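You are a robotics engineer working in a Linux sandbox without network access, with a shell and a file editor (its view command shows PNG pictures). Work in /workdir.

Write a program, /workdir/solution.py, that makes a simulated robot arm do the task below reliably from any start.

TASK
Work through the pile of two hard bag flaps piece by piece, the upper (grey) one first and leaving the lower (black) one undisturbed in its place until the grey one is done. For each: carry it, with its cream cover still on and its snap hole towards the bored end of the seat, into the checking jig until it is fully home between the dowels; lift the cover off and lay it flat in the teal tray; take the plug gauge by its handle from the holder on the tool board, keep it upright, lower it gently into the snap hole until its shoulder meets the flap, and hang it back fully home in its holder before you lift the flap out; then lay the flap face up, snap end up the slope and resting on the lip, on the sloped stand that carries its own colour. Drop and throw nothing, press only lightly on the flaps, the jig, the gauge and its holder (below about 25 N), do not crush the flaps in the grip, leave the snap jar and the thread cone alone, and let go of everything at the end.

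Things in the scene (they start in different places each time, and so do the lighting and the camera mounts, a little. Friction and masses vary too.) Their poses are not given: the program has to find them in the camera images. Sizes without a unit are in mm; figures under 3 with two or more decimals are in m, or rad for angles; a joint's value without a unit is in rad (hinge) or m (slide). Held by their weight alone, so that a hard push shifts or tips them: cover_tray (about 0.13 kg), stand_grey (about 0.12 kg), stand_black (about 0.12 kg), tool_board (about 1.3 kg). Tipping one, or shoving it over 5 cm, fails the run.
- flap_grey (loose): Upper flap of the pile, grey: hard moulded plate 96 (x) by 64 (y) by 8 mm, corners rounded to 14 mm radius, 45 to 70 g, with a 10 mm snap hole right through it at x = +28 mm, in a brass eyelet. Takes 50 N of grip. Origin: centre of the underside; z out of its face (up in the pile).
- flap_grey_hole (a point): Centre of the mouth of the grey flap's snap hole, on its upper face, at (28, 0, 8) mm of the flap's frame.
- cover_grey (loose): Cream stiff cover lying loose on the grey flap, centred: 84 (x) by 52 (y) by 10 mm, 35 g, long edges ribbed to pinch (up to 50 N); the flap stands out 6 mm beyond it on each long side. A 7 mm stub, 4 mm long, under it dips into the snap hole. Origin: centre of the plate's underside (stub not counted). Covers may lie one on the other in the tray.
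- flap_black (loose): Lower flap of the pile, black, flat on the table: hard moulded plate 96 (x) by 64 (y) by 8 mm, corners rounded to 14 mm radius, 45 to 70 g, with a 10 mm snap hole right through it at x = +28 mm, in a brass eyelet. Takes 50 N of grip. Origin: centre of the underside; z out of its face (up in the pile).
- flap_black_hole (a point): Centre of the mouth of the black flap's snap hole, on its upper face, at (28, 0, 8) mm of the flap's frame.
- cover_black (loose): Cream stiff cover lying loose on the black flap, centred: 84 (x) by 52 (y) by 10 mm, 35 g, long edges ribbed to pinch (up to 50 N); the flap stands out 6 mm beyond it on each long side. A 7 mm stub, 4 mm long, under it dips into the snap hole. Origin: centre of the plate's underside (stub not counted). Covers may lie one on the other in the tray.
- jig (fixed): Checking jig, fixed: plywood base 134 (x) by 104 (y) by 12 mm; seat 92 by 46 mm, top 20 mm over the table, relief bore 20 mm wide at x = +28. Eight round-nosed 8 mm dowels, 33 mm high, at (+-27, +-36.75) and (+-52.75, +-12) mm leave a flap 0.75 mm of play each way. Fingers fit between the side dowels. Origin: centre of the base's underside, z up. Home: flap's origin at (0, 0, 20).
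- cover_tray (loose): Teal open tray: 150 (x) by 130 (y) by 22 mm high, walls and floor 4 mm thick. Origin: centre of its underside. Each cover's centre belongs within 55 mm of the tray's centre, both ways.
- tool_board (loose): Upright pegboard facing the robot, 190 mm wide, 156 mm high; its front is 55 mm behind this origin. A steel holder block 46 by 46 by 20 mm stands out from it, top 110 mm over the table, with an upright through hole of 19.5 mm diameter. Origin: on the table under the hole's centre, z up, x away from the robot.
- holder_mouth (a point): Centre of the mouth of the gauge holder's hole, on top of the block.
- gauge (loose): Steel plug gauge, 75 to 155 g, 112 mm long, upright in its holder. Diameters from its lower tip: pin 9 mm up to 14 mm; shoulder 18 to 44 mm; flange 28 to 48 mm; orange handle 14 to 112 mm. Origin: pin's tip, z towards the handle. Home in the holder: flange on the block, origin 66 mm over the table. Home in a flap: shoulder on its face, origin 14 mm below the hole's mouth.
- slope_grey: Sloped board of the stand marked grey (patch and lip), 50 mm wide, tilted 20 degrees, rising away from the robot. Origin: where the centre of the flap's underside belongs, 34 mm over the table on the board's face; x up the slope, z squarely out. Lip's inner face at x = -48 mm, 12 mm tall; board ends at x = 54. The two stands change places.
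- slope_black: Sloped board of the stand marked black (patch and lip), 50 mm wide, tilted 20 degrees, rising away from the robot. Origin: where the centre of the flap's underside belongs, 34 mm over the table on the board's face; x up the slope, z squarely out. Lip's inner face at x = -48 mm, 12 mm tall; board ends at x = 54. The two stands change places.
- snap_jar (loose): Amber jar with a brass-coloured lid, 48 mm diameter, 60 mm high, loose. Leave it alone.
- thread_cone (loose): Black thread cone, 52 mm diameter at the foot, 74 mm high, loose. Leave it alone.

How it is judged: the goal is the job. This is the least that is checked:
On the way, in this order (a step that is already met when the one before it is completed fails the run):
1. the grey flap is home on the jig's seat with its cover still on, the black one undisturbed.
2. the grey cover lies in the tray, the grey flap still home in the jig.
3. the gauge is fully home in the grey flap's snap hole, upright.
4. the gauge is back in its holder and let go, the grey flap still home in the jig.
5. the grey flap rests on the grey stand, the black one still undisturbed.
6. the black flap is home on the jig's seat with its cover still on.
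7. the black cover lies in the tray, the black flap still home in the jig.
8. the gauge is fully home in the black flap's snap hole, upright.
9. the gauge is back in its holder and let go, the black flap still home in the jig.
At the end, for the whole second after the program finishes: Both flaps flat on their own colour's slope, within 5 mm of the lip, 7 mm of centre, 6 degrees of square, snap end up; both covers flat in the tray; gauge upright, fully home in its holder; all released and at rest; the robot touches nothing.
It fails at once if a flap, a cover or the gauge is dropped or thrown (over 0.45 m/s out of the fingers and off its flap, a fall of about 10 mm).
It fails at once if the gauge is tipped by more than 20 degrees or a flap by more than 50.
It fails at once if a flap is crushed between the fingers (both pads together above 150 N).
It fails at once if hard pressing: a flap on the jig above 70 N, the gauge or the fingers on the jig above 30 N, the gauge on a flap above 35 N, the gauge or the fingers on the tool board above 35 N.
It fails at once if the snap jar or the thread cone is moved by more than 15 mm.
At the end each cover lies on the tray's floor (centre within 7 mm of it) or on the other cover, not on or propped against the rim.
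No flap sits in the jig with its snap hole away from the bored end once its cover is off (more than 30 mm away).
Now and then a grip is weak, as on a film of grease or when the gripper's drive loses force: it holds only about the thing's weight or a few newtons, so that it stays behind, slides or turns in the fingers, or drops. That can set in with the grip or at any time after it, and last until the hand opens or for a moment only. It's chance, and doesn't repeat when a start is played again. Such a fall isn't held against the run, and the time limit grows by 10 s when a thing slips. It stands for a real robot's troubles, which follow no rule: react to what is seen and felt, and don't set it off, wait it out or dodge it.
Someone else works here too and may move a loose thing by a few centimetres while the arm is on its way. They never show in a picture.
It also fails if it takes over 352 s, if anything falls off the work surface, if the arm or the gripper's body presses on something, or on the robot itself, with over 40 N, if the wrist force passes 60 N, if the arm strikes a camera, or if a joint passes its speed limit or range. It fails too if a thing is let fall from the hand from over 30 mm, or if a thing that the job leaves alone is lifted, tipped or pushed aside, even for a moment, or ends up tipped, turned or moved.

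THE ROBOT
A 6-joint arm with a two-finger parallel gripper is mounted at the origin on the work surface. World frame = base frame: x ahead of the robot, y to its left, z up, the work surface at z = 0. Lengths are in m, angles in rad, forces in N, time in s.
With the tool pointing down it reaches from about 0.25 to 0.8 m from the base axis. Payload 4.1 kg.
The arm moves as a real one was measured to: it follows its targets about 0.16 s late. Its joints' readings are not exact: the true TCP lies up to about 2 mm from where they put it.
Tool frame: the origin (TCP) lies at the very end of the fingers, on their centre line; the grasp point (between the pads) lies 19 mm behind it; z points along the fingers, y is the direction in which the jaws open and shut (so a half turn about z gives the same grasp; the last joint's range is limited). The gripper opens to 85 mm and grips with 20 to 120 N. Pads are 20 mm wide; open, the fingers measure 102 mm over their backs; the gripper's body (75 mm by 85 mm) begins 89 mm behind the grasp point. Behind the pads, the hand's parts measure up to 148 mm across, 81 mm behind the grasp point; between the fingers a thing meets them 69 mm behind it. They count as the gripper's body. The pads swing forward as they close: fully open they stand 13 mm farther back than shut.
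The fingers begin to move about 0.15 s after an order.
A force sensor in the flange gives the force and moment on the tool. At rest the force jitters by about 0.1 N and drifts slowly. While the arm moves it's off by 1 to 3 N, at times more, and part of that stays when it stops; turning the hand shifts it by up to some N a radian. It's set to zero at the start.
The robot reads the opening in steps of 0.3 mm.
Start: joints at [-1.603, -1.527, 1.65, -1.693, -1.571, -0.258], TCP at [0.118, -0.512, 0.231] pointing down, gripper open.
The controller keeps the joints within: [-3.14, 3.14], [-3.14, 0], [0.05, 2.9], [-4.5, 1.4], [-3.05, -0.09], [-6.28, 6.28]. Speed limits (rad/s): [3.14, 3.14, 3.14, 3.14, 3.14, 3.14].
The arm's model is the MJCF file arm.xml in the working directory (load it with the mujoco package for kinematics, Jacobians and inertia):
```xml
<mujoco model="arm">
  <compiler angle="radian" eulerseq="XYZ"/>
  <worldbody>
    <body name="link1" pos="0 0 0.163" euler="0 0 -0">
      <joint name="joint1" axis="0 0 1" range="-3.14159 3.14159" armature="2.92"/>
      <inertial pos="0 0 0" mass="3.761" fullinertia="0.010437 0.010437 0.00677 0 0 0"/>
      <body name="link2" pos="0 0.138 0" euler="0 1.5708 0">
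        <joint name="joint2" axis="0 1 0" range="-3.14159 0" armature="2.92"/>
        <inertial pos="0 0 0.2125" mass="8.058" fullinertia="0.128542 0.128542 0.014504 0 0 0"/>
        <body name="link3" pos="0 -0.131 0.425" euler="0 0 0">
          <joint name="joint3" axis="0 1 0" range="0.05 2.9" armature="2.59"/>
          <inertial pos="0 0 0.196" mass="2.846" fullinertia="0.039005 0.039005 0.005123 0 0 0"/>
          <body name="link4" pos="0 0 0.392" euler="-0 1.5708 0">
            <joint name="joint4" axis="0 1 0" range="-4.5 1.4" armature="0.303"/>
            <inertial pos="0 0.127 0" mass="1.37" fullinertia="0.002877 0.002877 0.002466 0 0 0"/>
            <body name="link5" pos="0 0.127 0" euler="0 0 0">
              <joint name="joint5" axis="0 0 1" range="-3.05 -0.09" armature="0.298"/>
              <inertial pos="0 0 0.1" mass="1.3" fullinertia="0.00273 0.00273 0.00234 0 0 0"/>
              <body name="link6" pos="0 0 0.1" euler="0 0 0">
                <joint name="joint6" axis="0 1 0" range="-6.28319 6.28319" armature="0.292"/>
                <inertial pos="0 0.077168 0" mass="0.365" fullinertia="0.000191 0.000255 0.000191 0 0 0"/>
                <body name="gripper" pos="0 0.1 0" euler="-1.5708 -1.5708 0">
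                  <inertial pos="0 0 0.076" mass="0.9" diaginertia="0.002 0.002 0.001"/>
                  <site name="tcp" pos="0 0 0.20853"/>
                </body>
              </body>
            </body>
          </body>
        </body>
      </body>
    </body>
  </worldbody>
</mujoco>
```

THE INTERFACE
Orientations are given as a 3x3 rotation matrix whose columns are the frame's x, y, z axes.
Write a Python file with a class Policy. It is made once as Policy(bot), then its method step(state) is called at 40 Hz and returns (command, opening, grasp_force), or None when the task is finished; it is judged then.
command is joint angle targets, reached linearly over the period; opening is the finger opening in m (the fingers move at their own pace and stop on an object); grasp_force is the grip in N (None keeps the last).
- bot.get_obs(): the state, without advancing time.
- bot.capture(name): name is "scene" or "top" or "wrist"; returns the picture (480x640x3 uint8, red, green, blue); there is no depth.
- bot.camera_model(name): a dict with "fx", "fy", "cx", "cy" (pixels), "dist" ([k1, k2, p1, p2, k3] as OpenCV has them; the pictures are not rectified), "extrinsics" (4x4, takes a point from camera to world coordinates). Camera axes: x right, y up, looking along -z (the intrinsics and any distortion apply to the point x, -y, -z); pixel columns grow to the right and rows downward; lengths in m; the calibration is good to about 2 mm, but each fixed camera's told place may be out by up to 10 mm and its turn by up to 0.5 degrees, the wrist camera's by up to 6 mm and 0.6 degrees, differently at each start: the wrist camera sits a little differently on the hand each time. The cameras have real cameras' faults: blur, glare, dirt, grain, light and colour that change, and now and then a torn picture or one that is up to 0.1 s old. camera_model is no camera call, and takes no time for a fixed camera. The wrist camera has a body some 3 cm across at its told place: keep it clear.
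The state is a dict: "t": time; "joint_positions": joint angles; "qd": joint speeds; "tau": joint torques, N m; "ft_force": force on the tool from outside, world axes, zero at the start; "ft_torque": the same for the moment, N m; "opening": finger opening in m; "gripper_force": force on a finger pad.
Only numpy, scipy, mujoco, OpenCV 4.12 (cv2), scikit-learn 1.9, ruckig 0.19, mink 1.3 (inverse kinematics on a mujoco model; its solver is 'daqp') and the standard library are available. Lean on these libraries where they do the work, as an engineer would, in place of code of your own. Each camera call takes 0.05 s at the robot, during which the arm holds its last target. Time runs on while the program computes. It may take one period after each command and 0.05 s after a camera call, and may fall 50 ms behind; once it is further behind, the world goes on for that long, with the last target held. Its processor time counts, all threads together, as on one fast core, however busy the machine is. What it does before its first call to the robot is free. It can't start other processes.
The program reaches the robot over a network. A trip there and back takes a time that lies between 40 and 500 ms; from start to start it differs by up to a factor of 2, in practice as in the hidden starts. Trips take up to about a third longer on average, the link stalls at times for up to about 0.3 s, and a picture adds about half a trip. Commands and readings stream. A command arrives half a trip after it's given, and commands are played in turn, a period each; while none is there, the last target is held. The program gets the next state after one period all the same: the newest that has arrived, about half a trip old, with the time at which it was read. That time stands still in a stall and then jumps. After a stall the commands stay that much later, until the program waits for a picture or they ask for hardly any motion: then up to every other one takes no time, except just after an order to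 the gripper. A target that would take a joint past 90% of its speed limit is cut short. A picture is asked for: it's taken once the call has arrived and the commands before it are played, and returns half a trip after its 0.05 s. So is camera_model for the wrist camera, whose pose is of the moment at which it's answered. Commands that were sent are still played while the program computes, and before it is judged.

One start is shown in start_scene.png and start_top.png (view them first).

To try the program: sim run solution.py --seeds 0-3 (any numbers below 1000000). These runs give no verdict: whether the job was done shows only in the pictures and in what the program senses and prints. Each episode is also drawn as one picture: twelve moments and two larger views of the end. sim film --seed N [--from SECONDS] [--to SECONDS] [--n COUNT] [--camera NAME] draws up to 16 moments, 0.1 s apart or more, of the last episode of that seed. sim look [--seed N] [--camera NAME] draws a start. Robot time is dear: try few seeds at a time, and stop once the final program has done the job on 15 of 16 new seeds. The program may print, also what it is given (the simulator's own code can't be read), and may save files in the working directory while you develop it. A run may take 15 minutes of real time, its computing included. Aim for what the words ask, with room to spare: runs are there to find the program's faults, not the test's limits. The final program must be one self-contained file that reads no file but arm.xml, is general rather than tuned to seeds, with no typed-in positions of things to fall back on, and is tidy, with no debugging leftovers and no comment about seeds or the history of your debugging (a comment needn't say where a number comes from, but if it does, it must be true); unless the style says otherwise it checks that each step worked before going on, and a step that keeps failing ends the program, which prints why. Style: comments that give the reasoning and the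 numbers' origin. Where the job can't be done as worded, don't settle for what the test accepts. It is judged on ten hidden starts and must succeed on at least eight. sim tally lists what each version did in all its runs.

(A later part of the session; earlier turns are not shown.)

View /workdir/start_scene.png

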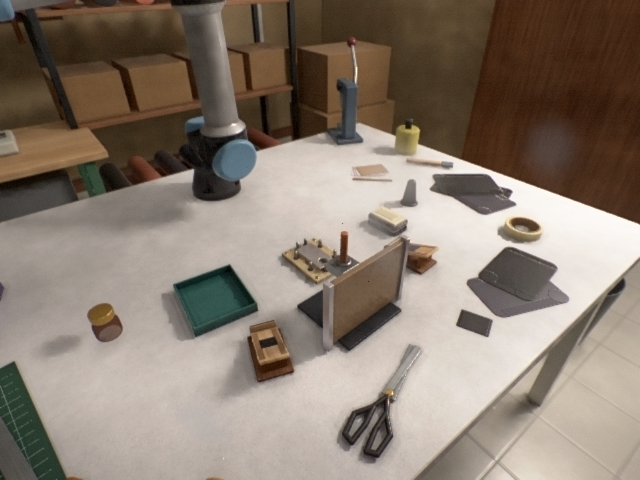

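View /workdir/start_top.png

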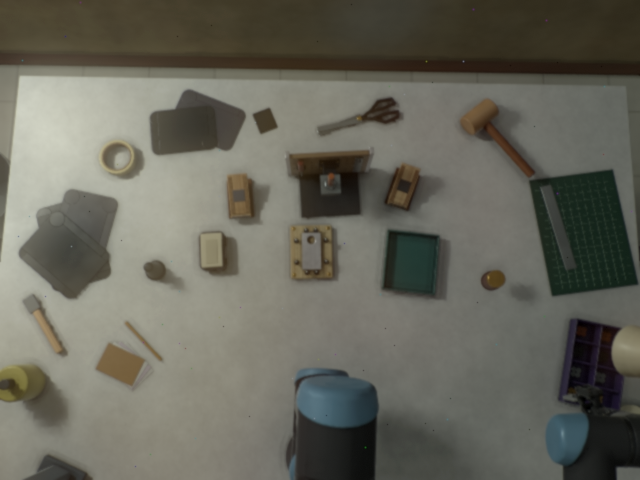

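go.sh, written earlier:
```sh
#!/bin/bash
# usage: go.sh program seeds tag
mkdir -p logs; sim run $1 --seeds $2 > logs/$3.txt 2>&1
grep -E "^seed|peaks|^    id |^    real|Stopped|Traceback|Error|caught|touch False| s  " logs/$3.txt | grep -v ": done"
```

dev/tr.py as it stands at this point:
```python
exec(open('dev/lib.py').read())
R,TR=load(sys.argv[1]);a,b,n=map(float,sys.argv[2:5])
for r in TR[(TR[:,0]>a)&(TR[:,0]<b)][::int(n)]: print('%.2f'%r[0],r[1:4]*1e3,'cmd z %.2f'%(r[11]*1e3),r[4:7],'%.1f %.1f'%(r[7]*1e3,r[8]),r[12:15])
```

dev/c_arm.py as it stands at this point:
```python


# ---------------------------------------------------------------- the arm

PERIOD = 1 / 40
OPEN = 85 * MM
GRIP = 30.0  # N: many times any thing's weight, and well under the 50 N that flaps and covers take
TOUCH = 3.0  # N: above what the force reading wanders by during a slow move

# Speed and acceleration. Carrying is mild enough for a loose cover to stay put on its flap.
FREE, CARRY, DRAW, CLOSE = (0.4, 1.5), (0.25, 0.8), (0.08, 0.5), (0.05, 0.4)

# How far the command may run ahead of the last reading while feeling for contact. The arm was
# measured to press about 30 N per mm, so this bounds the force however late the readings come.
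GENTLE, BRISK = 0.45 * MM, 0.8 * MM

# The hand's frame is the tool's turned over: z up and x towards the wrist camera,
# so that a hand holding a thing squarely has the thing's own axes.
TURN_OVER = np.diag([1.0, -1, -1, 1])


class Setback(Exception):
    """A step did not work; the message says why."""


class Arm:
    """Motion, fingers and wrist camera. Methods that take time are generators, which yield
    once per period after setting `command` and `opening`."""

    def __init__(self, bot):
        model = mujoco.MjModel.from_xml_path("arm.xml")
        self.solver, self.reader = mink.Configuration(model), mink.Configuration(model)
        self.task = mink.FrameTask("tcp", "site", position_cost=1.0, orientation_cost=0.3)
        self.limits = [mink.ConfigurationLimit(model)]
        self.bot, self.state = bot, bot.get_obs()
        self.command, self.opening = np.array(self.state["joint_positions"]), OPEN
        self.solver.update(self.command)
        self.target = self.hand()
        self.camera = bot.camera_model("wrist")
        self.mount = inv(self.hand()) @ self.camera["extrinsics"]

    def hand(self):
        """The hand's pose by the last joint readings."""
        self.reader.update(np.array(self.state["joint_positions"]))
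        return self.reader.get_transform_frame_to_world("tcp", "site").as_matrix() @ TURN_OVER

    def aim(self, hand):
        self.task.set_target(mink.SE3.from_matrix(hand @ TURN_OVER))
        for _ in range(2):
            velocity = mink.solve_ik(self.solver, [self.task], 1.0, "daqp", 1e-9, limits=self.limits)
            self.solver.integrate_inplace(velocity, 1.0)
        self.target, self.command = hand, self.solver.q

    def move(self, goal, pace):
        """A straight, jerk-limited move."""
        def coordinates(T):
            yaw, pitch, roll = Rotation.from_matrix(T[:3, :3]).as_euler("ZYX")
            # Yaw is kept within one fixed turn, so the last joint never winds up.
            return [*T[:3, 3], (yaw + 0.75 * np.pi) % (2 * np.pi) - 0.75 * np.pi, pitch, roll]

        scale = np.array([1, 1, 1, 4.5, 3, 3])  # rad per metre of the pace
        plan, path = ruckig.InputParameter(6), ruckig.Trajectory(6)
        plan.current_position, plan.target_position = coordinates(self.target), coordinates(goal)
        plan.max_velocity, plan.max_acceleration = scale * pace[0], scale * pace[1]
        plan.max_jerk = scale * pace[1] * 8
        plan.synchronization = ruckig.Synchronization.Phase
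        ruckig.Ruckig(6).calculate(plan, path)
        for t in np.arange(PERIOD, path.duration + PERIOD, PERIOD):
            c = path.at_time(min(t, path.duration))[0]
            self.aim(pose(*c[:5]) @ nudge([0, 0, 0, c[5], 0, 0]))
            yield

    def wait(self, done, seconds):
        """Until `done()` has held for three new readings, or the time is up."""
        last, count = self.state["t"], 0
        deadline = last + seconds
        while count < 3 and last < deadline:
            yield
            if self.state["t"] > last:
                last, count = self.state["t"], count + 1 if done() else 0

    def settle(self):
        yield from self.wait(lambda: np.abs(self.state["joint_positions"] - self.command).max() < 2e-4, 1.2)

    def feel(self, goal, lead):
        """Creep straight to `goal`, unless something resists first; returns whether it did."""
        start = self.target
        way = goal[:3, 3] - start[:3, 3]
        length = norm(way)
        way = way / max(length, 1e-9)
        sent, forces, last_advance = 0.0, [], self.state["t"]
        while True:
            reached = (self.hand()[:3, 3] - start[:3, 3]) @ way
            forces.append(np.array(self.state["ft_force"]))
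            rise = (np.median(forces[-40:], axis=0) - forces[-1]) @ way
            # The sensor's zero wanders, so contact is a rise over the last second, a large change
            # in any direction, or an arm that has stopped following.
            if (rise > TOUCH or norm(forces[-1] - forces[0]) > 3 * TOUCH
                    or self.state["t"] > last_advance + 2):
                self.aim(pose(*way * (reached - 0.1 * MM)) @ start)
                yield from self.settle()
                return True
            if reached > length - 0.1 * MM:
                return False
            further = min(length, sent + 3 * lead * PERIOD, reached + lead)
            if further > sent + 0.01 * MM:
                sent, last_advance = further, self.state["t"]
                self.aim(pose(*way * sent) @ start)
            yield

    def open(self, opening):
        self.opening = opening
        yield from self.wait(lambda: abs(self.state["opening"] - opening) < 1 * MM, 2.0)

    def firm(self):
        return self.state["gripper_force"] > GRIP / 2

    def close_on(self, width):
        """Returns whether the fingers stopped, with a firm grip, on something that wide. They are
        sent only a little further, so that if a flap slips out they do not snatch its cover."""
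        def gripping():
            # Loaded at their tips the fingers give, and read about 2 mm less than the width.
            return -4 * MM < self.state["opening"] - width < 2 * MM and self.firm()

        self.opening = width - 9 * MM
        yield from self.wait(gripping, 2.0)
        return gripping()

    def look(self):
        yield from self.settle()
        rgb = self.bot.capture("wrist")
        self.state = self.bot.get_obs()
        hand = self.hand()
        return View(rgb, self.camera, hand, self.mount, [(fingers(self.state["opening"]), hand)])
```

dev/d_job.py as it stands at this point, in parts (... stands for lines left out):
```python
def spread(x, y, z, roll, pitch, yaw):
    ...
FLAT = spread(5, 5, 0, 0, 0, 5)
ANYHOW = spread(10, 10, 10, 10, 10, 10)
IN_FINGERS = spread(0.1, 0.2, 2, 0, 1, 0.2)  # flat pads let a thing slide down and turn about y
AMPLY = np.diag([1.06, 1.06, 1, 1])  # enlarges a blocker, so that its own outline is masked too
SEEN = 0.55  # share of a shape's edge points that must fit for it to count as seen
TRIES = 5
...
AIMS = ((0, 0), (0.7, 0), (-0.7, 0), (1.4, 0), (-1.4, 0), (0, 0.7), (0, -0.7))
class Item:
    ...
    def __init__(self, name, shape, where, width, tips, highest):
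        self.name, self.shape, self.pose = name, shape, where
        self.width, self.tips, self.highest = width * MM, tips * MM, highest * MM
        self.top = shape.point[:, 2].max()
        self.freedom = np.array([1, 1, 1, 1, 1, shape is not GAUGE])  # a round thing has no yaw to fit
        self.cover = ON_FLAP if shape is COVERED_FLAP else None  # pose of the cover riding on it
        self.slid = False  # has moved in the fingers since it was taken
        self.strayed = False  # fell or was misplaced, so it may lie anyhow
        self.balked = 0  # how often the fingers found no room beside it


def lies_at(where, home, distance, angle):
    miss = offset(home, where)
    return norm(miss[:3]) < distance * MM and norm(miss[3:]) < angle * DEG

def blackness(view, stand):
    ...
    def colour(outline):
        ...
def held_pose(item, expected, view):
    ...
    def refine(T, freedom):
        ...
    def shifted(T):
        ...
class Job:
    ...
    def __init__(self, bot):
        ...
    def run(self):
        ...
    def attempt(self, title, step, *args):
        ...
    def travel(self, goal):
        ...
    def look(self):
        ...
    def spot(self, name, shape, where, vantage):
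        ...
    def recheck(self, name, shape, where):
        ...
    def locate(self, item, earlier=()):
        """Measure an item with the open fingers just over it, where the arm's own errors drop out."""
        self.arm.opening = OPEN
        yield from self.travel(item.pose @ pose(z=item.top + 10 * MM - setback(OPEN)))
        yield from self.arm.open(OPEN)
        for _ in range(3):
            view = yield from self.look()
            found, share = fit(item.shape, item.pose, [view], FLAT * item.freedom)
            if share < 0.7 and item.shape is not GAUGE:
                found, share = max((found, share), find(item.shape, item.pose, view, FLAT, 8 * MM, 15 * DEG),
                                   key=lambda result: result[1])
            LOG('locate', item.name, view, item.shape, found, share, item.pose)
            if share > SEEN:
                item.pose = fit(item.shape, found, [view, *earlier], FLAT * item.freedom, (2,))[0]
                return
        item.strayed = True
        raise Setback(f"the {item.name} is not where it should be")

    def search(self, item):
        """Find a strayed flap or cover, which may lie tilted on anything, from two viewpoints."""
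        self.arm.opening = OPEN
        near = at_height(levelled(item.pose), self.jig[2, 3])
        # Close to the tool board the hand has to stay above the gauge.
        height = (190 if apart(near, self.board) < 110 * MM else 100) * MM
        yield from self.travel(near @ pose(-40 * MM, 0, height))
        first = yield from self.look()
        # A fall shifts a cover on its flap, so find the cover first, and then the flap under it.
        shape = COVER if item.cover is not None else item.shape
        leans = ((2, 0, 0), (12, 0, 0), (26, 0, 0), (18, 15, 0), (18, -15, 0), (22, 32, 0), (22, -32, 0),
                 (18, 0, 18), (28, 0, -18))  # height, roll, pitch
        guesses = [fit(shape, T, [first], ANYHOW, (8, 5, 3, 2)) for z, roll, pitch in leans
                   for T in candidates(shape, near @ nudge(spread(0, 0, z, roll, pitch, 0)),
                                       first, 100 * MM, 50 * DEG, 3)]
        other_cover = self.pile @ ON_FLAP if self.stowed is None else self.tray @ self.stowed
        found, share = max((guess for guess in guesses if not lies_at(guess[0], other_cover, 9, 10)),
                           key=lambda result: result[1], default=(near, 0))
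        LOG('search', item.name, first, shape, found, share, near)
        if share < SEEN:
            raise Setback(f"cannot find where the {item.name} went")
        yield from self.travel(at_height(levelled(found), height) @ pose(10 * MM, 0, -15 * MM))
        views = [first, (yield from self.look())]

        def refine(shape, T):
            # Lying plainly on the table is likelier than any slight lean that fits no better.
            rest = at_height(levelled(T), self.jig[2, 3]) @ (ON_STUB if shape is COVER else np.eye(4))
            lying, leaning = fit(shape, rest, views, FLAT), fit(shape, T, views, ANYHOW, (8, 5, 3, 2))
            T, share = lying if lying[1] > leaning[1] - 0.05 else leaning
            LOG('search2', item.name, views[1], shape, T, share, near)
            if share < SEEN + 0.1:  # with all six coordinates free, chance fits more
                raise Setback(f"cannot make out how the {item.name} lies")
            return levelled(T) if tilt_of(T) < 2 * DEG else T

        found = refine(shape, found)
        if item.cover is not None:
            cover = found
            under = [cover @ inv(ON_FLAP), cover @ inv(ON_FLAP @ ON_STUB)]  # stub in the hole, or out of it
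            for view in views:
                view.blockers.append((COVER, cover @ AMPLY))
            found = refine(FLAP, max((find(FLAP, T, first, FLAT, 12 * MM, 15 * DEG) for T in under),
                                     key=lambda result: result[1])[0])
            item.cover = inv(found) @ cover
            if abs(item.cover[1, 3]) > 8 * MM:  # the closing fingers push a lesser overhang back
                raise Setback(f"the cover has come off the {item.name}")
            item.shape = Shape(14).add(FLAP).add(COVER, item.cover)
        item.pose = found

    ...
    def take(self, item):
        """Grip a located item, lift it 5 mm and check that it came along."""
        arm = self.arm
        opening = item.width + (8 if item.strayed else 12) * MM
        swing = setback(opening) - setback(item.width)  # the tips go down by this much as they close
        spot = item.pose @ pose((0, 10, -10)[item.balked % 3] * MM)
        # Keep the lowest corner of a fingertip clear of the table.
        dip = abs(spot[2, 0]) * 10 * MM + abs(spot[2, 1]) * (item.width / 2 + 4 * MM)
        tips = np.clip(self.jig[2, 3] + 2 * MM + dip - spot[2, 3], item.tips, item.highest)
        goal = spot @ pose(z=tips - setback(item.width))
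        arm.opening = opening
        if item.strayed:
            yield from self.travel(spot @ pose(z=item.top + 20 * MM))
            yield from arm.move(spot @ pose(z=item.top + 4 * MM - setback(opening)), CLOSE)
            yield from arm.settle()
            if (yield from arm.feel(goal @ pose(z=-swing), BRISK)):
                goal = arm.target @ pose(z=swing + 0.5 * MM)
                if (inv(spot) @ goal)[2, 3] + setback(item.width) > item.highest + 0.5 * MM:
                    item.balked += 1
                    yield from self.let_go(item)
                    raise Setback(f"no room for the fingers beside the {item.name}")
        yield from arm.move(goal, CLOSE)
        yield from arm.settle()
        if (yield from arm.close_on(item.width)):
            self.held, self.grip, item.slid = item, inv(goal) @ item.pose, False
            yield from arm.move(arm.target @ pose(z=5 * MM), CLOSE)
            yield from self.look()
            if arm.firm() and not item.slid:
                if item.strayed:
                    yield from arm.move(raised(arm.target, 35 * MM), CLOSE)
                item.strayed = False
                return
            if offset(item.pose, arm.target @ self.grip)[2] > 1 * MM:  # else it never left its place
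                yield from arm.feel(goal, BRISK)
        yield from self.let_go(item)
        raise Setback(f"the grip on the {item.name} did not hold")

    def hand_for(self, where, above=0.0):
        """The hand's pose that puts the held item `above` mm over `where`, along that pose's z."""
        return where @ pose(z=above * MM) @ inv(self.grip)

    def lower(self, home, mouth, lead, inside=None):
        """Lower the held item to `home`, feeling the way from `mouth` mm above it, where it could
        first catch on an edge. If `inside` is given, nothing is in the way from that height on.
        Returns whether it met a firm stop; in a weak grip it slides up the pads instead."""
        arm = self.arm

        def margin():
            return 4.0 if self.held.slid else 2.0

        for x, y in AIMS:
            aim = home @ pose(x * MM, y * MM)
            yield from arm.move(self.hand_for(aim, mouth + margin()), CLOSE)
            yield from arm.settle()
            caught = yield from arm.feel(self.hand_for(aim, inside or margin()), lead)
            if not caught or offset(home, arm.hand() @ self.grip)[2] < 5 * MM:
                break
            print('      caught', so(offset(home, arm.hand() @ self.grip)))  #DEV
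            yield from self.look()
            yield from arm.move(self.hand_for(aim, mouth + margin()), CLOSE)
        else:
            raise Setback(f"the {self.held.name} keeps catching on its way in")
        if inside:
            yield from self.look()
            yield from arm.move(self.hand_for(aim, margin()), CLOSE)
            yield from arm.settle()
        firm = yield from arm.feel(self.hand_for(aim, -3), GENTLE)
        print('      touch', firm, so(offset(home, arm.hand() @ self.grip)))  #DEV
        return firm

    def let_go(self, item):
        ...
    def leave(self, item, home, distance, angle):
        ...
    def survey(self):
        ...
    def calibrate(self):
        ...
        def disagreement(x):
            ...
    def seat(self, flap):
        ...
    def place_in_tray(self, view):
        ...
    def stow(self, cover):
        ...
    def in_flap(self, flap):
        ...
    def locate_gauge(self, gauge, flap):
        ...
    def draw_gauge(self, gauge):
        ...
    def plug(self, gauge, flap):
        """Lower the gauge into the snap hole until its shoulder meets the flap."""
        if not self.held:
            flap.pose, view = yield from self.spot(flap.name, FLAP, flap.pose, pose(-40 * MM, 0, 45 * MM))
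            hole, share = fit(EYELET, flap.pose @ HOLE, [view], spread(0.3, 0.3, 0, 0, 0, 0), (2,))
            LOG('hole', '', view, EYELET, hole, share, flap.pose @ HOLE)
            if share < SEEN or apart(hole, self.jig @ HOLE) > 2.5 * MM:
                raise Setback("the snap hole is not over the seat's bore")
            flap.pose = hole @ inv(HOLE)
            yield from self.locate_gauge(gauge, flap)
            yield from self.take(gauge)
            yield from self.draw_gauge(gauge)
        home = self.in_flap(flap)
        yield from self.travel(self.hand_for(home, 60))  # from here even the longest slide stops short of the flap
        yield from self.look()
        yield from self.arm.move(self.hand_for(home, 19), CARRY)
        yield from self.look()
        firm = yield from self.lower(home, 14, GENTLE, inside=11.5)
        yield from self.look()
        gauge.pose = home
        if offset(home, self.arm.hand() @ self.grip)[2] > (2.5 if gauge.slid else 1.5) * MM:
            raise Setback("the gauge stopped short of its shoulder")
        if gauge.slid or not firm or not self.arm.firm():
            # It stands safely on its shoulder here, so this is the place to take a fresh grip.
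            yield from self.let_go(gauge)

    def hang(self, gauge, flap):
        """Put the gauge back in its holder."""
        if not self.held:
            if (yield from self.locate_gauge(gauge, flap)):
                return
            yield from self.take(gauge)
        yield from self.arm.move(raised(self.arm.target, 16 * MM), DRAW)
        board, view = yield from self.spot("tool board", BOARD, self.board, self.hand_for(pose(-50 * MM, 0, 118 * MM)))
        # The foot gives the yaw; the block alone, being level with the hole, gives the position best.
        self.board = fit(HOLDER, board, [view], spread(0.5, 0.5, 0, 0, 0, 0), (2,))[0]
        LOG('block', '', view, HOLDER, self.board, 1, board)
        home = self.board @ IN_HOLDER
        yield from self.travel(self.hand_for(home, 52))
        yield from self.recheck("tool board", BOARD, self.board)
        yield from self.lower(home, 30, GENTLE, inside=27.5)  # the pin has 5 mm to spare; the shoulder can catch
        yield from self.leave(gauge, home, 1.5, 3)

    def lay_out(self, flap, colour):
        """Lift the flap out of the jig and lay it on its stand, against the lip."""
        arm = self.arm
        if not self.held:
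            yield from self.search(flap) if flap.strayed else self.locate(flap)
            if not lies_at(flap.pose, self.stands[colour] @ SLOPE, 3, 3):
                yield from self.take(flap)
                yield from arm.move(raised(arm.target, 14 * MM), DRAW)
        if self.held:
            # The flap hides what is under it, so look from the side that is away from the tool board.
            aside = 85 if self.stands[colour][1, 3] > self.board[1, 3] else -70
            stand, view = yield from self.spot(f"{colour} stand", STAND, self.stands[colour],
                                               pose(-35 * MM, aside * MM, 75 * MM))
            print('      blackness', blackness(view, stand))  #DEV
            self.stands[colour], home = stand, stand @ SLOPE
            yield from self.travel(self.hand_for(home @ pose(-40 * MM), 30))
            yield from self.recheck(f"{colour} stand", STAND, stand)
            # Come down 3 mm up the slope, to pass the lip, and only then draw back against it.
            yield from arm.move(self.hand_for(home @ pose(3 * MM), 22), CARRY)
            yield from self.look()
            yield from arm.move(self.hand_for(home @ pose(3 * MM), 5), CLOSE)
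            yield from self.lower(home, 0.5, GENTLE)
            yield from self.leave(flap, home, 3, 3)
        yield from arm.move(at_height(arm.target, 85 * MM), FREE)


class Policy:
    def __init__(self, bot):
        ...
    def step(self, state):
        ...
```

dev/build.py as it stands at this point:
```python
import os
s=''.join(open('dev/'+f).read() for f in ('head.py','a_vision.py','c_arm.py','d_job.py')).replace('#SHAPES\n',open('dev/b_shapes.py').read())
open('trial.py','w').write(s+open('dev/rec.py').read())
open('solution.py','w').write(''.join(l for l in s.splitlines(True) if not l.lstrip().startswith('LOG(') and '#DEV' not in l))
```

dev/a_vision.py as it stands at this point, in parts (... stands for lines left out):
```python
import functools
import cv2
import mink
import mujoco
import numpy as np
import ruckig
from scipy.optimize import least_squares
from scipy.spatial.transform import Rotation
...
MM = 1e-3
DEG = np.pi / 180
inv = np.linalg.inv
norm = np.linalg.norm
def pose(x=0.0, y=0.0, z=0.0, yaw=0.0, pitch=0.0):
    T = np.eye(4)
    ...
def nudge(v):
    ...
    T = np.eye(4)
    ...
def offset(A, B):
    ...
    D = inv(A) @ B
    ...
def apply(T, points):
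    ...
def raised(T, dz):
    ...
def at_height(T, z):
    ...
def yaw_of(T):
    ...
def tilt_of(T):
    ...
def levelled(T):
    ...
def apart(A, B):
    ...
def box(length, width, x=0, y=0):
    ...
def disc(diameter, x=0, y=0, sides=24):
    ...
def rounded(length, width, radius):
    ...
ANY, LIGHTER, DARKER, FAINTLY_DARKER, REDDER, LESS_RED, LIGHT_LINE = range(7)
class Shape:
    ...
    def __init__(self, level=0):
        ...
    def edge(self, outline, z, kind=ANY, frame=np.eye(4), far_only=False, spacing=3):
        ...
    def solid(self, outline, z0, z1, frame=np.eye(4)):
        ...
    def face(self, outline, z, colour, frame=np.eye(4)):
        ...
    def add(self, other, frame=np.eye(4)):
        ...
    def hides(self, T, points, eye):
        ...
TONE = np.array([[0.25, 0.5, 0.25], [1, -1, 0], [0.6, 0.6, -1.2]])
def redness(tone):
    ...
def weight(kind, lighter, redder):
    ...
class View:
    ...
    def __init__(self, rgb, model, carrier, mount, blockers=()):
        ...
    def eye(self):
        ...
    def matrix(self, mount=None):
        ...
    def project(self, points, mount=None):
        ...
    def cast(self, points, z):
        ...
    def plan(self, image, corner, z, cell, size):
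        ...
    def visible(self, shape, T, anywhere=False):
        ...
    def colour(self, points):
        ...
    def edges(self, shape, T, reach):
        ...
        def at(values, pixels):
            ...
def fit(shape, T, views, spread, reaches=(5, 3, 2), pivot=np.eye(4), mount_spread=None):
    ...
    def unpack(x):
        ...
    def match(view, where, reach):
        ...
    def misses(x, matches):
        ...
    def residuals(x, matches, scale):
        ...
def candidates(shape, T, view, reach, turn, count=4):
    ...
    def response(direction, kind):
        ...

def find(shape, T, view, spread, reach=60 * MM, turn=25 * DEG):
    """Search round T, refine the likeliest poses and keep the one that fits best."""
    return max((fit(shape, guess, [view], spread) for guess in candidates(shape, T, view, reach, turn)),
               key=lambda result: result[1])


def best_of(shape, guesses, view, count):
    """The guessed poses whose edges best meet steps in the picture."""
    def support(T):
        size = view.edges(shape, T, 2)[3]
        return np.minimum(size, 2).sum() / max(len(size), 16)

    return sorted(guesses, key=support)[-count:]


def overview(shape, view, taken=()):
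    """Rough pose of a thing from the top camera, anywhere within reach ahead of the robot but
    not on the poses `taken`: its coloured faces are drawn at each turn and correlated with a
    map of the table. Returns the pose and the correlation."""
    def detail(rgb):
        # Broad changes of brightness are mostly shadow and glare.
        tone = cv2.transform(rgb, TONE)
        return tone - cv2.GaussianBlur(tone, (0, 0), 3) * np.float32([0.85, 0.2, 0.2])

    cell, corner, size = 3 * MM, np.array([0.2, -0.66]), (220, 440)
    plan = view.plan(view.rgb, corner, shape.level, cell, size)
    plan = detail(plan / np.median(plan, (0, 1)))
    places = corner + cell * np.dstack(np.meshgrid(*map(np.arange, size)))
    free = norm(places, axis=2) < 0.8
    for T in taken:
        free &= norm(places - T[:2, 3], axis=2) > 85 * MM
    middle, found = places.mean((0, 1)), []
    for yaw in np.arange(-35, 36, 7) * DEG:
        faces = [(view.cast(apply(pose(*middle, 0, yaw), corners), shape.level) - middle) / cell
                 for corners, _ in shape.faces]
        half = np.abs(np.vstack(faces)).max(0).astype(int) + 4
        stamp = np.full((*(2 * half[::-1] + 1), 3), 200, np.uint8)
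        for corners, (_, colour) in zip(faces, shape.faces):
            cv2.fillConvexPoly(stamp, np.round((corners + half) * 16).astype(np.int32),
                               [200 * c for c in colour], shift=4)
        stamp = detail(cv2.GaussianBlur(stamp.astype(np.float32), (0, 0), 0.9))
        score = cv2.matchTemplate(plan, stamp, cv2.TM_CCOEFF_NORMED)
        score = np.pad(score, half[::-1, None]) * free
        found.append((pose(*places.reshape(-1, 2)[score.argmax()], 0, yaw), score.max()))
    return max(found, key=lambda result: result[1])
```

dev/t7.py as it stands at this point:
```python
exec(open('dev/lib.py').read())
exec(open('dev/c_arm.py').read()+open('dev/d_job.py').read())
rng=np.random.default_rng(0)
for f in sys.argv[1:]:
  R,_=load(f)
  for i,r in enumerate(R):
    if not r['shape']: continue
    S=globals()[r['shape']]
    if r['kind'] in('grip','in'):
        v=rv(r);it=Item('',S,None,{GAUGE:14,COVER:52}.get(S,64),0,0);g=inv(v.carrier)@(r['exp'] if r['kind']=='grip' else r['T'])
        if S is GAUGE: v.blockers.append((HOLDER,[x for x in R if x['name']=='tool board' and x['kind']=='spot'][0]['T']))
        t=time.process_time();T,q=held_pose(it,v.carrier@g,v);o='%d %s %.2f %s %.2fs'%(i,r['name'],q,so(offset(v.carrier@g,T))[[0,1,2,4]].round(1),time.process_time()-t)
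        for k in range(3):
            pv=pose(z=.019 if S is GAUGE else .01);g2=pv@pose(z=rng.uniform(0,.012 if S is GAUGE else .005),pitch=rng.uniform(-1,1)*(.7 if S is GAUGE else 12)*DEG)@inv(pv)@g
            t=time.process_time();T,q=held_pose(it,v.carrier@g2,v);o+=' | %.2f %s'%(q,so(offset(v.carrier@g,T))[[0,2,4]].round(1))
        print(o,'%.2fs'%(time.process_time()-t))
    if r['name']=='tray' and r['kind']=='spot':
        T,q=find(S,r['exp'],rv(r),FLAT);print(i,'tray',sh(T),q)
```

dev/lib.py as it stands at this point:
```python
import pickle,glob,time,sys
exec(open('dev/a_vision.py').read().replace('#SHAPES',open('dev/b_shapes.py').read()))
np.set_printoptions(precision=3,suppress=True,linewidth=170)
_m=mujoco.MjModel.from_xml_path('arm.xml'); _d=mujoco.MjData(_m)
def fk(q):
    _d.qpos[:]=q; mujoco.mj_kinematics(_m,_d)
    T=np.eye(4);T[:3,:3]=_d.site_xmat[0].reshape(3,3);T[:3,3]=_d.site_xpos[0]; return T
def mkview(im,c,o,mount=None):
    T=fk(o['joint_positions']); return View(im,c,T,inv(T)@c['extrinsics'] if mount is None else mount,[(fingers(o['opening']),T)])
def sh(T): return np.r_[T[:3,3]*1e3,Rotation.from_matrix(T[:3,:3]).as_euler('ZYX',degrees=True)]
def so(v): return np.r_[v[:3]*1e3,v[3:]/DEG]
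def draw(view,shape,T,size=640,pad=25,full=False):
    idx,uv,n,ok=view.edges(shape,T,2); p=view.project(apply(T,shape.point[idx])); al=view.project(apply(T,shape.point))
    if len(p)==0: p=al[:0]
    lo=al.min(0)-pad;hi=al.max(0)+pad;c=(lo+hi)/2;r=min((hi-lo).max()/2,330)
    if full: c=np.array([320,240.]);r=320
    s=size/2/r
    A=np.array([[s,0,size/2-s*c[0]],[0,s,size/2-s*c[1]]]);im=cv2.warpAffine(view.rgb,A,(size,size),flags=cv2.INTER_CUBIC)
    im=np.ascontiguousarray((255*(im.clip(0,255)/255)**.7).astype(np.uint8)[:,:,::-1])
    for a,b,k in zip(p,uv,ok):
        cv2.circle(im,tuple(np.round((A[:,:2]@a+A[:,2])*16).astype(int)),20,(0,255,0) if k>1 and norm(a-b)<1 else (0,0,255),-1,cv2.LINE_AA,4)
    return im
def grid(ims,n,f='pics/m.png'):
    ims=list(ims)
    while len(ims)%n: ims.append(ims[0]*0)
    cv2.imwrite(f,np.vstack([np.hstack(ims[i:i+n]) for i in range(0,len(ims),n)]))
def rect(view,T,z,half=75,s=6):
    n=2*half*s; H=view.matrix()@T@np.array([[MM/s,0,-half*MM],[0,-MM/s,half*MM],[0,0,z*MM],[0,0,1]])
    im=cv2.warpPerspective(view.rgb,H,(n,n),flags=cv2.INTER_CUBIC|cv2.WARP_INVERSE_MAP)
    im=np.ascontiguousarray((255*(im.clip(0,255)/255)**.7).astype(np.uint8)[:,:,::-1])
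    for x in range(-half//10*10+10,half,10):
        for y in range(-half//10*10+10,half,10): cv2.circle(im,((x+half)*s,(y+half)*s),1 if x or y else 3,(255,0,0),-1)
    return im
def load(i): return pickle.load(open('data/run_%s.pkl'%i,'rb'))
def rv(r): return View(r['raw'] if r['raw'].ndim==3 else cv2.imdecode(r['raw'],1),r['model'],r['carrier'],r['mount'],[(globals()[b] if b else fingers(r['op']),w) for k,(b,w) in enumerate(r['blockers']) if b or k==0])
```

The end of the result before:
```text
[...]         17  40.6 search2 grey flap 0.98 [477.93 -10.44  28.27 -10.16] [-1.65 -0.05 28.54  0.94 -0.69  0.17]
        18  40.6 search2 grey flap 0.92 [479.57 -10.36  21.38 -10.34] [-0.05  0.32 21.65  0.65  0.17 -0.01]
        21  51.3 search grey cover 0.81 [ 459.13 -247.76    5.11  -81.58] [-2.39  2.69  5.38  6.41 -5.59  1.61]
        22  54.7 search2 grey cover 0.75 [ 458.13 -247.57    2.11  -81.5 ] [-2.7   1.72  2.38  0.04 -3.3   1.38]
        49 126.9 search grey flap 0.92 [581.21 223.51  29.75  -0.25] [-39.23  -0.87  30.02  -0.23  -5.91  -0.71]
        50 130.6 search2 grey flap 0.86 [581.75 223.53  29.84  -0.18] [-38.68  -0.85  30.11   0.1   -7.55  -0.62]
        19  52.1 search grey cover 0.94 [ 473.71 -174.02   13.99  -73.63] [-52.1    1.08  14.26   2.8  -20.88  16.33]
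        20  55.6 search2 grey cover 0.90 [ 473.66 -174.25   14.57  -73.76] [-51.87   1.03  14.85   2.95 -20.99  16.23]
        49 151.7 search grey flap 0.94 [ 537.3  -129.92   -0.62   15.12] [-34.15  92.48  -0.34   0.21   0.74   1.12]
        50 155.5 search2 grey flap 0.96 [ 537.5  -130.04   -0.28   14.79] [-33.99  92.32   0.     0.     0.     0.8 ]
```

```bash
cd /workdir; uptime; cat > dev/plot.py <<'E'
exec(open('dev/lib.py').read())
R,TR=load(sys.argv[1]);rows=[];t0=float(sys.argv[2]);W=44
for k in range(3):
    im=np.full((420,1800,3),255,np.uint8);X=lambda t:((t-t0-k*W)*40+20)
    for t in range(int(t0)+k*W,int(t0)+k*W+W+1):
        cv2.line(im,(int(X(t)),0),(int(X(t)),420),(225,225,225));cv2.putText(im,str(t),(int(X(t)),415),0,.35,(0,0,0))
    for y,c in((TR[:,3]*1800,(255,0,0)),(TR[:,7]*1500,(0,160,0)),(TR[:,6]*10+20,(0,0,255)),(TR[:,2]*400+200,(150,150,150))):
        cv2.polylines(im,[np.c_[X(TR[:,0]),390-y].astype(np.int32)],False,c)
    for r in R: cv2.circle(im,(int(X(r['t'])),10),4,(0,0,0),-1)
    rows.append(im)
grid(rows,1);print(len({r['t'] for r in R}))
E
python dev/plot.py 215611 0; grep -E "touch|done" logs/c.txt
```

View /workdir/pics/m.png

```text
 08:21:27 up  2:06,  0 users,  load average: 1.62, 2.83, 2.55
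70
      1.9 s  find everything: done
     22.4 s  calibrate on the jig: done
     40.9 s  seat the grey flap: done
     55.0 s  stow the grey cover: done
          touch True [ 0.68  0.   -0.16  0.    0.   -0.  ]
     88.0 s  gauge the grey flap: done
          touch True [-0.01  0.01  0.24  0.    0.   -0.  ]
    109.8 s  hang up the gauge: done
          touch True [ 0.13  0.01  1.32  0.   -0.02 -0.  ]
    158.3 s  lay out the grey flap: done
      2.2 s  find everything: done
     21.7 s  calibrate on the jig: done
          touch True [-0.    0.01  0.69  0.    0.   -0.  ]
     42.7 s  seat the grey flap: done
          touch True [ 0.1   0.22  0.35  0.04 -0.02 -0.  ]
     88.6 s  stow the grey cover: done
          touch True [ 0.    0.01  0.09  0.   -0.    0.  ]
    115.0 s  gauge the grey flap: done
          touch True [ 1.   -0.01  6.57 -0.   -0.05  0.  ]
    140.2 s  hang up the gauge: done
          touch True [ 0.03 -0.02  0.85 -0.   -0.    0.  ]
    179.0 s  lay out the grey flap: done
```

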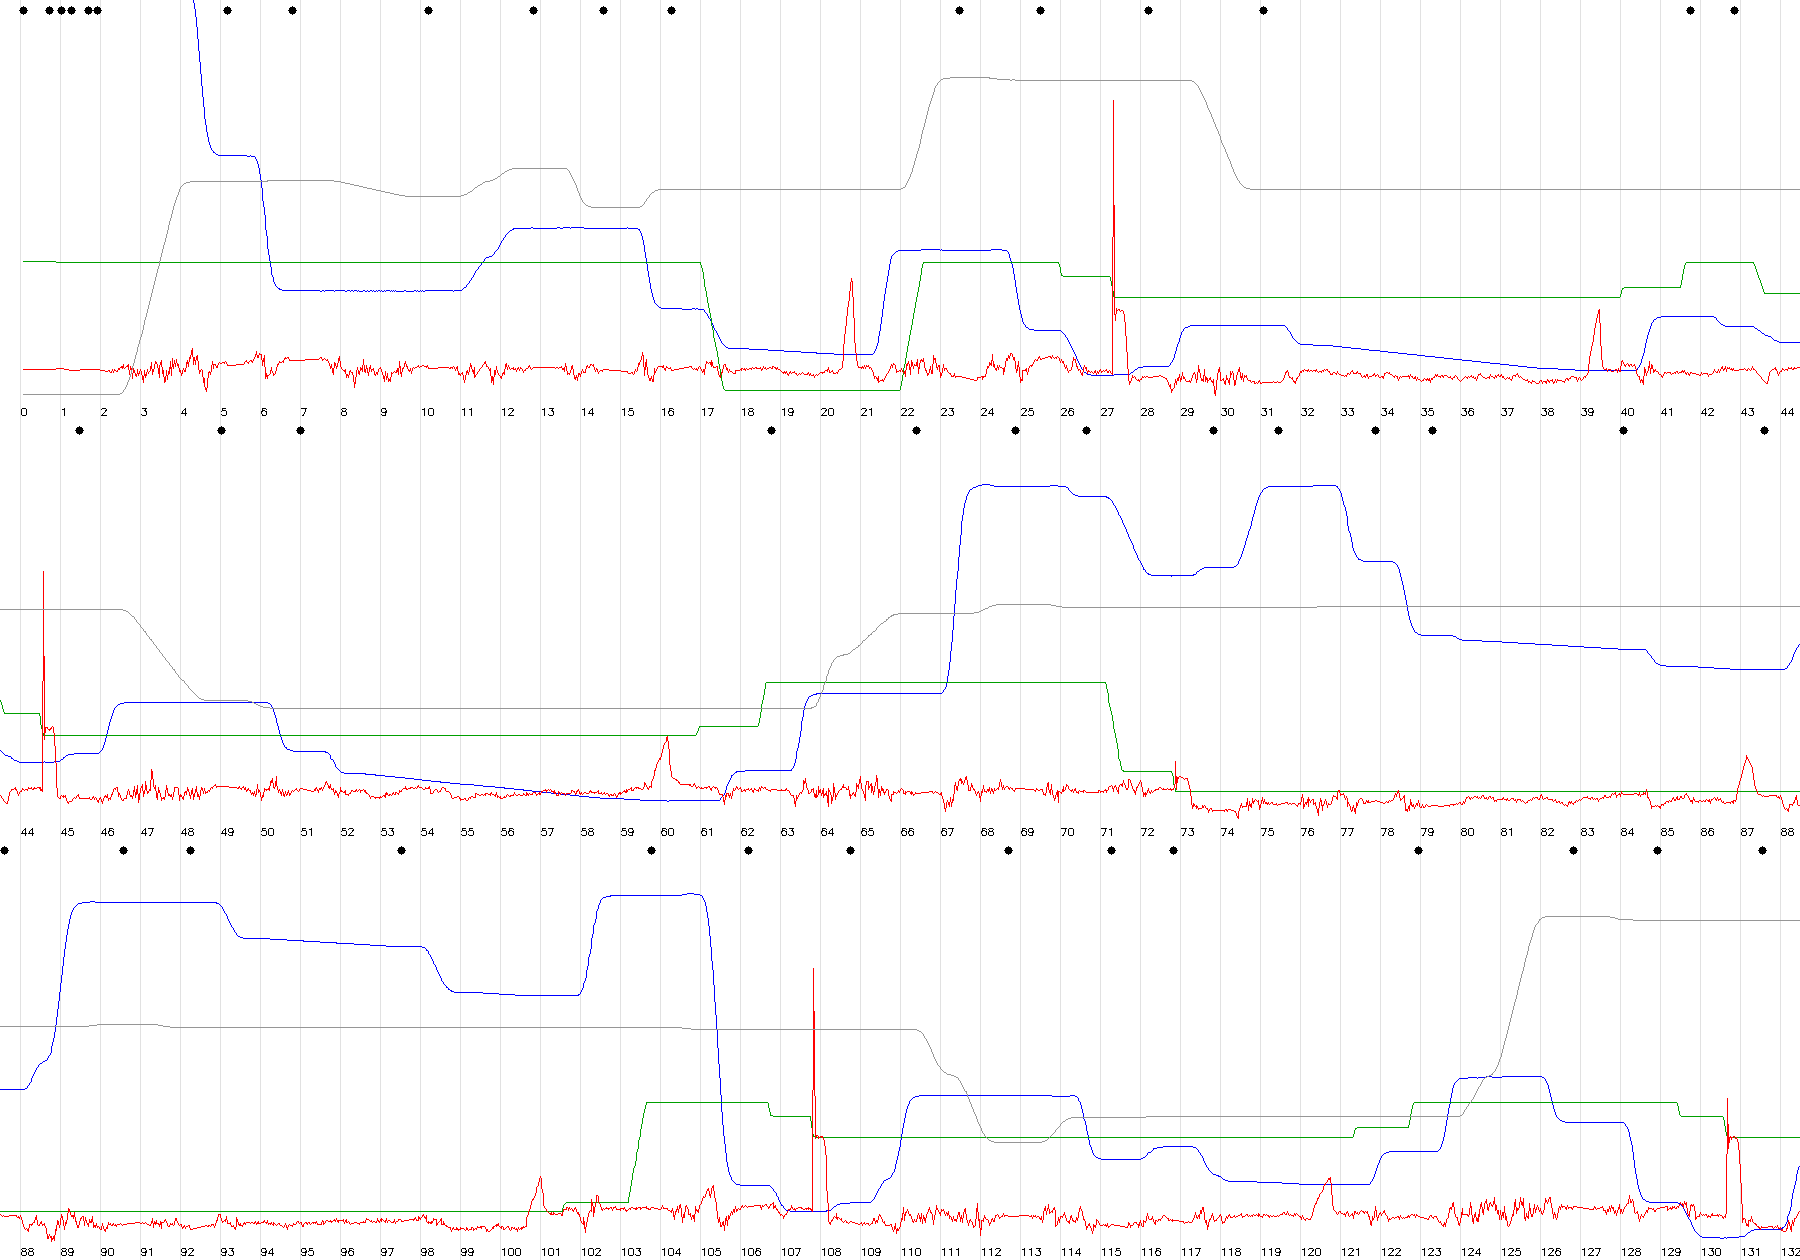

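```bash
cd /workdir; python - <<'E'
exec(open('dev/ed.py').read())
sub('c_arm.py',"0.45 * MM, 0.8 * MM","0.55 * MM, 0.9 * MM",
"""        self.opening = width - 9 * MM
""","""        # Slowly at the end: snapping shut, the swinging tips would knock the thing downwards.
        for gap in np.arange(3, -5, -0.5):
            self.opening = width + gap * MM
            yield
        self.opening = width - 9 * MM
""")
sub('d_job.py',
"""        def margin():
            return 4.0 if self.held.slid else 2.0

        for x, y in AIMS:
            aim = home @ pose(x * MM, y * MM)
            yield from arm.move(self.hand_for(aim, mouth + margin()), CLOSE)
            yield from arm.settle()
            caught = yield from arm.feel(self.hand_for(aim, inside or margin()), lead)
            if not caught or offset(home, arm.hand() @ self.grip)[2] < 5 * MM:
                break
""","""        for x, y in AIMS:
            aim = home @ pose(x * MM, y * MM)
            yield from arm.move(self.hand_for(aim, mouth + item.doubt), DRAW)
            yield from arm.settle()
            caught = yield from arm.feel(self.hand_for(aim, mouth - item.doubt if guided else 2), lead)
            if not caught or self.height_over(home) < max(item.doubt, 5):
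                break
""",
"""            yield from arm.move(self.hand_for(aim, mouth + margin()), CLOSE)
        else:
            raise Setback(f"the {self.held.name} keeps catching on its way in")
        if inside:
            yield from self.look()
            yield from arm.move(self.hand_for(aim, margin()), CLOSE)
            yield from arm.settle()
        firm = yield from arm.feel(self.hand_for(aim, -3), GENTLE)
""","""            yield from arm.move(self.hand_for(aim, mouth + item.doubt), CLOSE)
        else:
            raise Setback(f"the {item.name} keeps catching on its way in")
        if guided:
            yield from self.look()
            if item.slid:
                caught = yield from arm.feel(self.hand_for(aim, 2), BRISK)
            else:
                yield from arm.move(self.hand_for(aim, 2), CLOSE)
                yield from arm.settle()
        firm = caught or (yield from arm.feel(self.hand_for(aim, -3), GENTLE))
""",
"def lower(self, home, mouth, lead, inside=None):","def lower(self, home, mouth, lead, guided=False):",
"If `inside` is given, nothing is in the way from that height on.","A `guided` item has a free run once it is past the mouth.",
"""instead.\"\"\"
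        arm = self.arm

""","""instead.\"\"\"
        arm, item = self.arm, self.held
""",
"    def lower(self,","""    def height_over(self, where):
        \"\"\"How many mm the held item is over `where`.\"\"\"
        return offset(where, self.arm.hand() @ self.grip)[2] / MM

    def lower(self,""",
"if offset(item.pose, arm.target @ self.grip)[2] > 1 * MM:","if self.height_over(item.pose) > 1:",
"no room beside it\n","""no room beside it

    @property
    def doubt(self):
        \"\"\"How many mm its height may be off while it is held. One picture tells depth poorly.\"\"\"
        return 7.0 if self.slid else 2.0
""",
"""        yield from self.arm.move(self.hand_for(home, 19), CARRY)
        yield from self.look()
""","","self.hand_for(home, 60))  # from here even the longest slide stops short of the flap","self.hand_for(home, 50))  # high enough for any slide on the way to do no harm",
"inside=11.5","guided=True","inside=27.5","guided=True",
"if offset(home, self.arm.hand() @ self.grip)[2] > (2.5 if gauge.slid else 1.5) * MM:","if self.height_over(home) > gauge.doubt:",
"self.hand_for(home @ pose(3 * MM), 5), CLOSE)","self.hand_for(home @ pose(3 * MM), 3 + flap.doubt), CLOSE)",
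"""            # Lying plainly on the table is likelier than any slight lean that fits no better.
            rest = at_height(levelled(T), self.jig[2, 3]) @ (ON_STUB if shape is COVER else np.eye(4))
            lying, leaning = fit(shape, rest, views, FLAT), fit(shape, T, views, ANYHOW, (8, 5, 3, 2))
""","""            # Lying plainly on the table, the tray's floor or the seat is likelier than a slight lean.
            rests = [at_height(levelled(T), self.jig[2, 3] + z * MM) @ (ON_STUB if shape is COVER else np.eye(4))
                     for z in (0, 4, 20)]
            lying = best(fit(shape, rest, views, FLAT) for rest in rests)
            leaning = fit(shape, T, views, ANYHOW, (8, 5, 3, 2))
""",
"""max((find(FLAP, T, first, FLAT, 12 * MM, 15 * DEG) for T in under),
                                     key=lambda result: result[1])[0])""","best(find(FLAP, T, first, FLAT, 12 * MM, 15 * DEG) for T in under)[0])",
"""max((guess for guess in guesses if not lies_at(guess[0], other_cover, 9, 10)),
                           key=lambda result: result[1], default=(near, 0))""","best((T, share * (not lies_at(T, other_cover, 9, 10))) for T, share in guesses)",
"""max((found, share), find(item.shape, item.pose, view, FLAT, 8 * MM, 15 * DEG),
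                                   key=lambda result: result[1])""","best([(found, share), find(item.shape, item.pose, view, FLAT, 8 * MM, 15 * DEG)])")
sub('a_vision.py',"def find(","""def best(results):
    \"\"\"The (pose, score) pair that scores highest.\"\"\"
    return max(results, key=lambda result: result[1])


def find(""","""max((fit(shape, guess, [view], spread) for guess in candidates(shape, T, view, reach, turn)),
               key=lambda result: result[1])""","best(fit(shape, guess, [view], spread) for guess in candidates(shape, T, view, reach, turn))",
"max(found, key=lambda result: result[1])","best(found)","def best_of(","def shortlist(")
s=open('dev/d_job.py').read().replace('best_of(','shortlist(');open('dev/d_job.py','w').write(s)
E
python dev/build.py; dev/go.sh trial.py 9-12 e; cat > dev/stats.py <<'E'
import re,sys,pickle,numpy as np
from collections import defaultdict
D=defaultdict(list)
for f in sys.argv[1:]:
  s=open('logs/%s.txt'%f).read()
  for i in re.findall(r'id (\d+)',s):
    R,TR=pickle.load(open('data/run_%s.pkl'%i,'rb'))
    for k,r in enumerate(R): D[r['kind'],str(r['shape'])].append((round(float(r['share']),2),i,k))
    k=TR[:,6].argmax();print(i,'raw Fz max %.1f at %.1f'%(TR[k,6],TR[k,0]),'pad max %.1f'%TR[:,8].max())
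  for blk in s.split('\nseed ')[:]:
    t=[float(x.split()[2]) for x in re.findall(r'touch \w+ \[(.*)\]',blk)]
    if t: print(t)
for k,v in sorted(D.items()): print(k,sorted(v)[:2])
E
python dev/stats.py e
```

```text
seed 9: ran (140.98 s, 8.03 s of it while the program computed)
  peaks (forces smoothed over 0.04 s; joint_speed as a share of its limit): {'wrist_N': 11.49, 'joint_speed': 0.63}; upsets: ['cover_tray was moved 22 mm at 47.1 s']
    id 234795
     74.0 s  the gauge has shifted in the fingers
     78.6 s  gauge the grey flap: the grip on the gauge did not hold
     89.8 s  the gauge has shifted in the fingers
     92.9 s  gauge the grey flap: the grip on the gauge did not hold
    103.2 s  the gauge has shifted in the fingers
    109.7 s  gauge the grey flap: the grip on the gauge did not hold
    119.9 s  the gauge has shifted in the fingers
    126.2 s  gauge the grey flap: the grip on the gauge did not hold
    136.7 s  the gauge has shifted in the fingers
    139.2 s  gauge the grey flap: the grip on the gauge did not hold
    Stopped: could not gauge the grey flap in 5 tries
    real 367
seed 10: ran (233.04 s, 7.26 s of it while the program computed)
  peaks (forces smoothed over 0.04 s; joint_speed as a share of its limit): {'wrist_N': 11.99, 'joint_speed': 0.63}
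    id 259007
    105.3 s  the grey flap has shifted in the fingers
          touch False [ 0.1   0.01 -2.9   0.   -0.01  0.  ]
    174.2 s  the gauge has shifted in the fingers
    real 608
seed 11: ran (213.23 s, 6.75 s of it while the program computed)
  peaks (forces smoothed over 0.04 s; joint_speed as a share of its limit): {'wrist_N': 12.08, 'joint_speed': 0.61}
    id 226677
    real 551
seed 12: ran (222.21 s, 6.62 s of it while the program computed)
  peaks (forces smoothed over 0.04 s; joint_speed as a share of its limit): {'wrist_N': 12.79, 'joint_speed': 0.64}
    id 239377
    real 561
seed 9 drawn, picture: /workdir/pics/film_34_9.png
seed 10 drawn, picture: /workdir/pics/film_34_10.png
seed 11 drawn, picture: /workdir/pics/film_34_11.png
seed 12 drawn, picture: /workdir/pics/film_34_12.png
234795 raw Fz max 13.0 at 27.3 pad max 35.4
259007 raw Fz max 16.5 at 100.3 pad max 36.8
226677 raw Fz max 17.6 at 195.3 pad max 33.5
239377 raw Fz max 17.3 at 203.8 pad max 33.5
[0.74, 0.6]
[0.75, 0.61, -0.03, -0.11, -2.9, 0.86, 0.6, -0.05, 0.25, 0.53]
[0.78, 0.58, 0.1, 0.16, 0.54, 0.89, 0.58, 0.1, 0.16, 0.58]
[0.18, 0.61, 0.09, 0.16, 0.76, 0.88, 0.58, -0.03, -0.04, 0.51]
('block', 'HOLDER') [(1.0, '226677', 35), (1.0, '226677', 72)]
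('cal', 'JIG') [(0.83, '259007', 8), (0.85, '226677', 8)]
('confirm', 'COVER') [(0.85, '239377', 23), (0.86, '239377', 60)]
('confirm', 'COVERED_FLAP') [(0.87, '239377', 52), (0.88, '239377', 16)]
('confirm', 'FLAP') [(0.83, '226677', 47), (0.86, '226677', 84)]
('confirm', 'GAUGE') [(0.88, '226677', 39), (0.88, '226677', 76)]
('grip', 'COVER') [(0.69, '226677', 55), (0.74, '239377', 55)]
('grip', 'COVERED_FLAP') [(0.76, '259007', 14), (0.77, '226677', 50)]
('grip', 'FLAP') [(0.74, '239377', 79), (0.75, '239377', 78)]
('grip', 'GAUGE') [(0.52, '234795', 35), (0.62, '234795', 36)]
('hole', 'EYELET') [(0.92, '234795', 38), (0.92, '234795', 48)]
('locate', 'COVER') [(0.89, '259007', 53), (0.9, '259007', 17)]
('locate', 'COVERED_FLAP') [(0.83, '259007', 49), (0.86, '259007', 13)]
('locate', 'FLAP') [(0.81, '226677', 77), (0.81, '259007', 79)]
('locate', 'GAUGE') [(0.86, '259007', 70), (0.89, '239377', 64)]
('other', 'COVER') [(0.81, '239377', 57), (0.91, '259007', 57)]
('recheck', 'BOARD') [(0.76, '259007', 76), (0.81, '259007', 37)]
('recheck', 'STAND') [(0.86, '259007', 84), (0.87, '226677', 82)]
('recheck', 'TRAY') [(0.8, '234795', 24), (0.8, '259007', 22)]
('spot', 'BOARD') [(0.73, '259007', 34), (0.78, '259007', 73)]
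('spot', 'BOARD_WITH_GAUGE') [(0.7, '234795', 28), (0.82, '259007', 26)]
('spot', 'COVERED_FLAP') [(0.84, '226677', 48), (0.84, '259007', 12)]
('spot', 'FLAP') [(0.93, '239377', 61), (0.95, '226677', 61)]
('spot', 'STAND') [(0.93, '259007', 43), (0.94, '239377', 43)]
('spot', 'TRAY') [(0.82, '239377', 56), (0.93, '239377', 20)]
('top', 'BOARD') [(0.66, '234795', 1), (0.7, '239377', 1)]
('top', 'JIG') [(0.65, '234795', 5), (0.66, '239377', 2)]
('top', 'STAND') [(0.78, '226677', 4), (0.78, '234795', 4)]
('top', 'TRAY') [(0.76, '226677', 0), (0.79, '239377', 0)]
```

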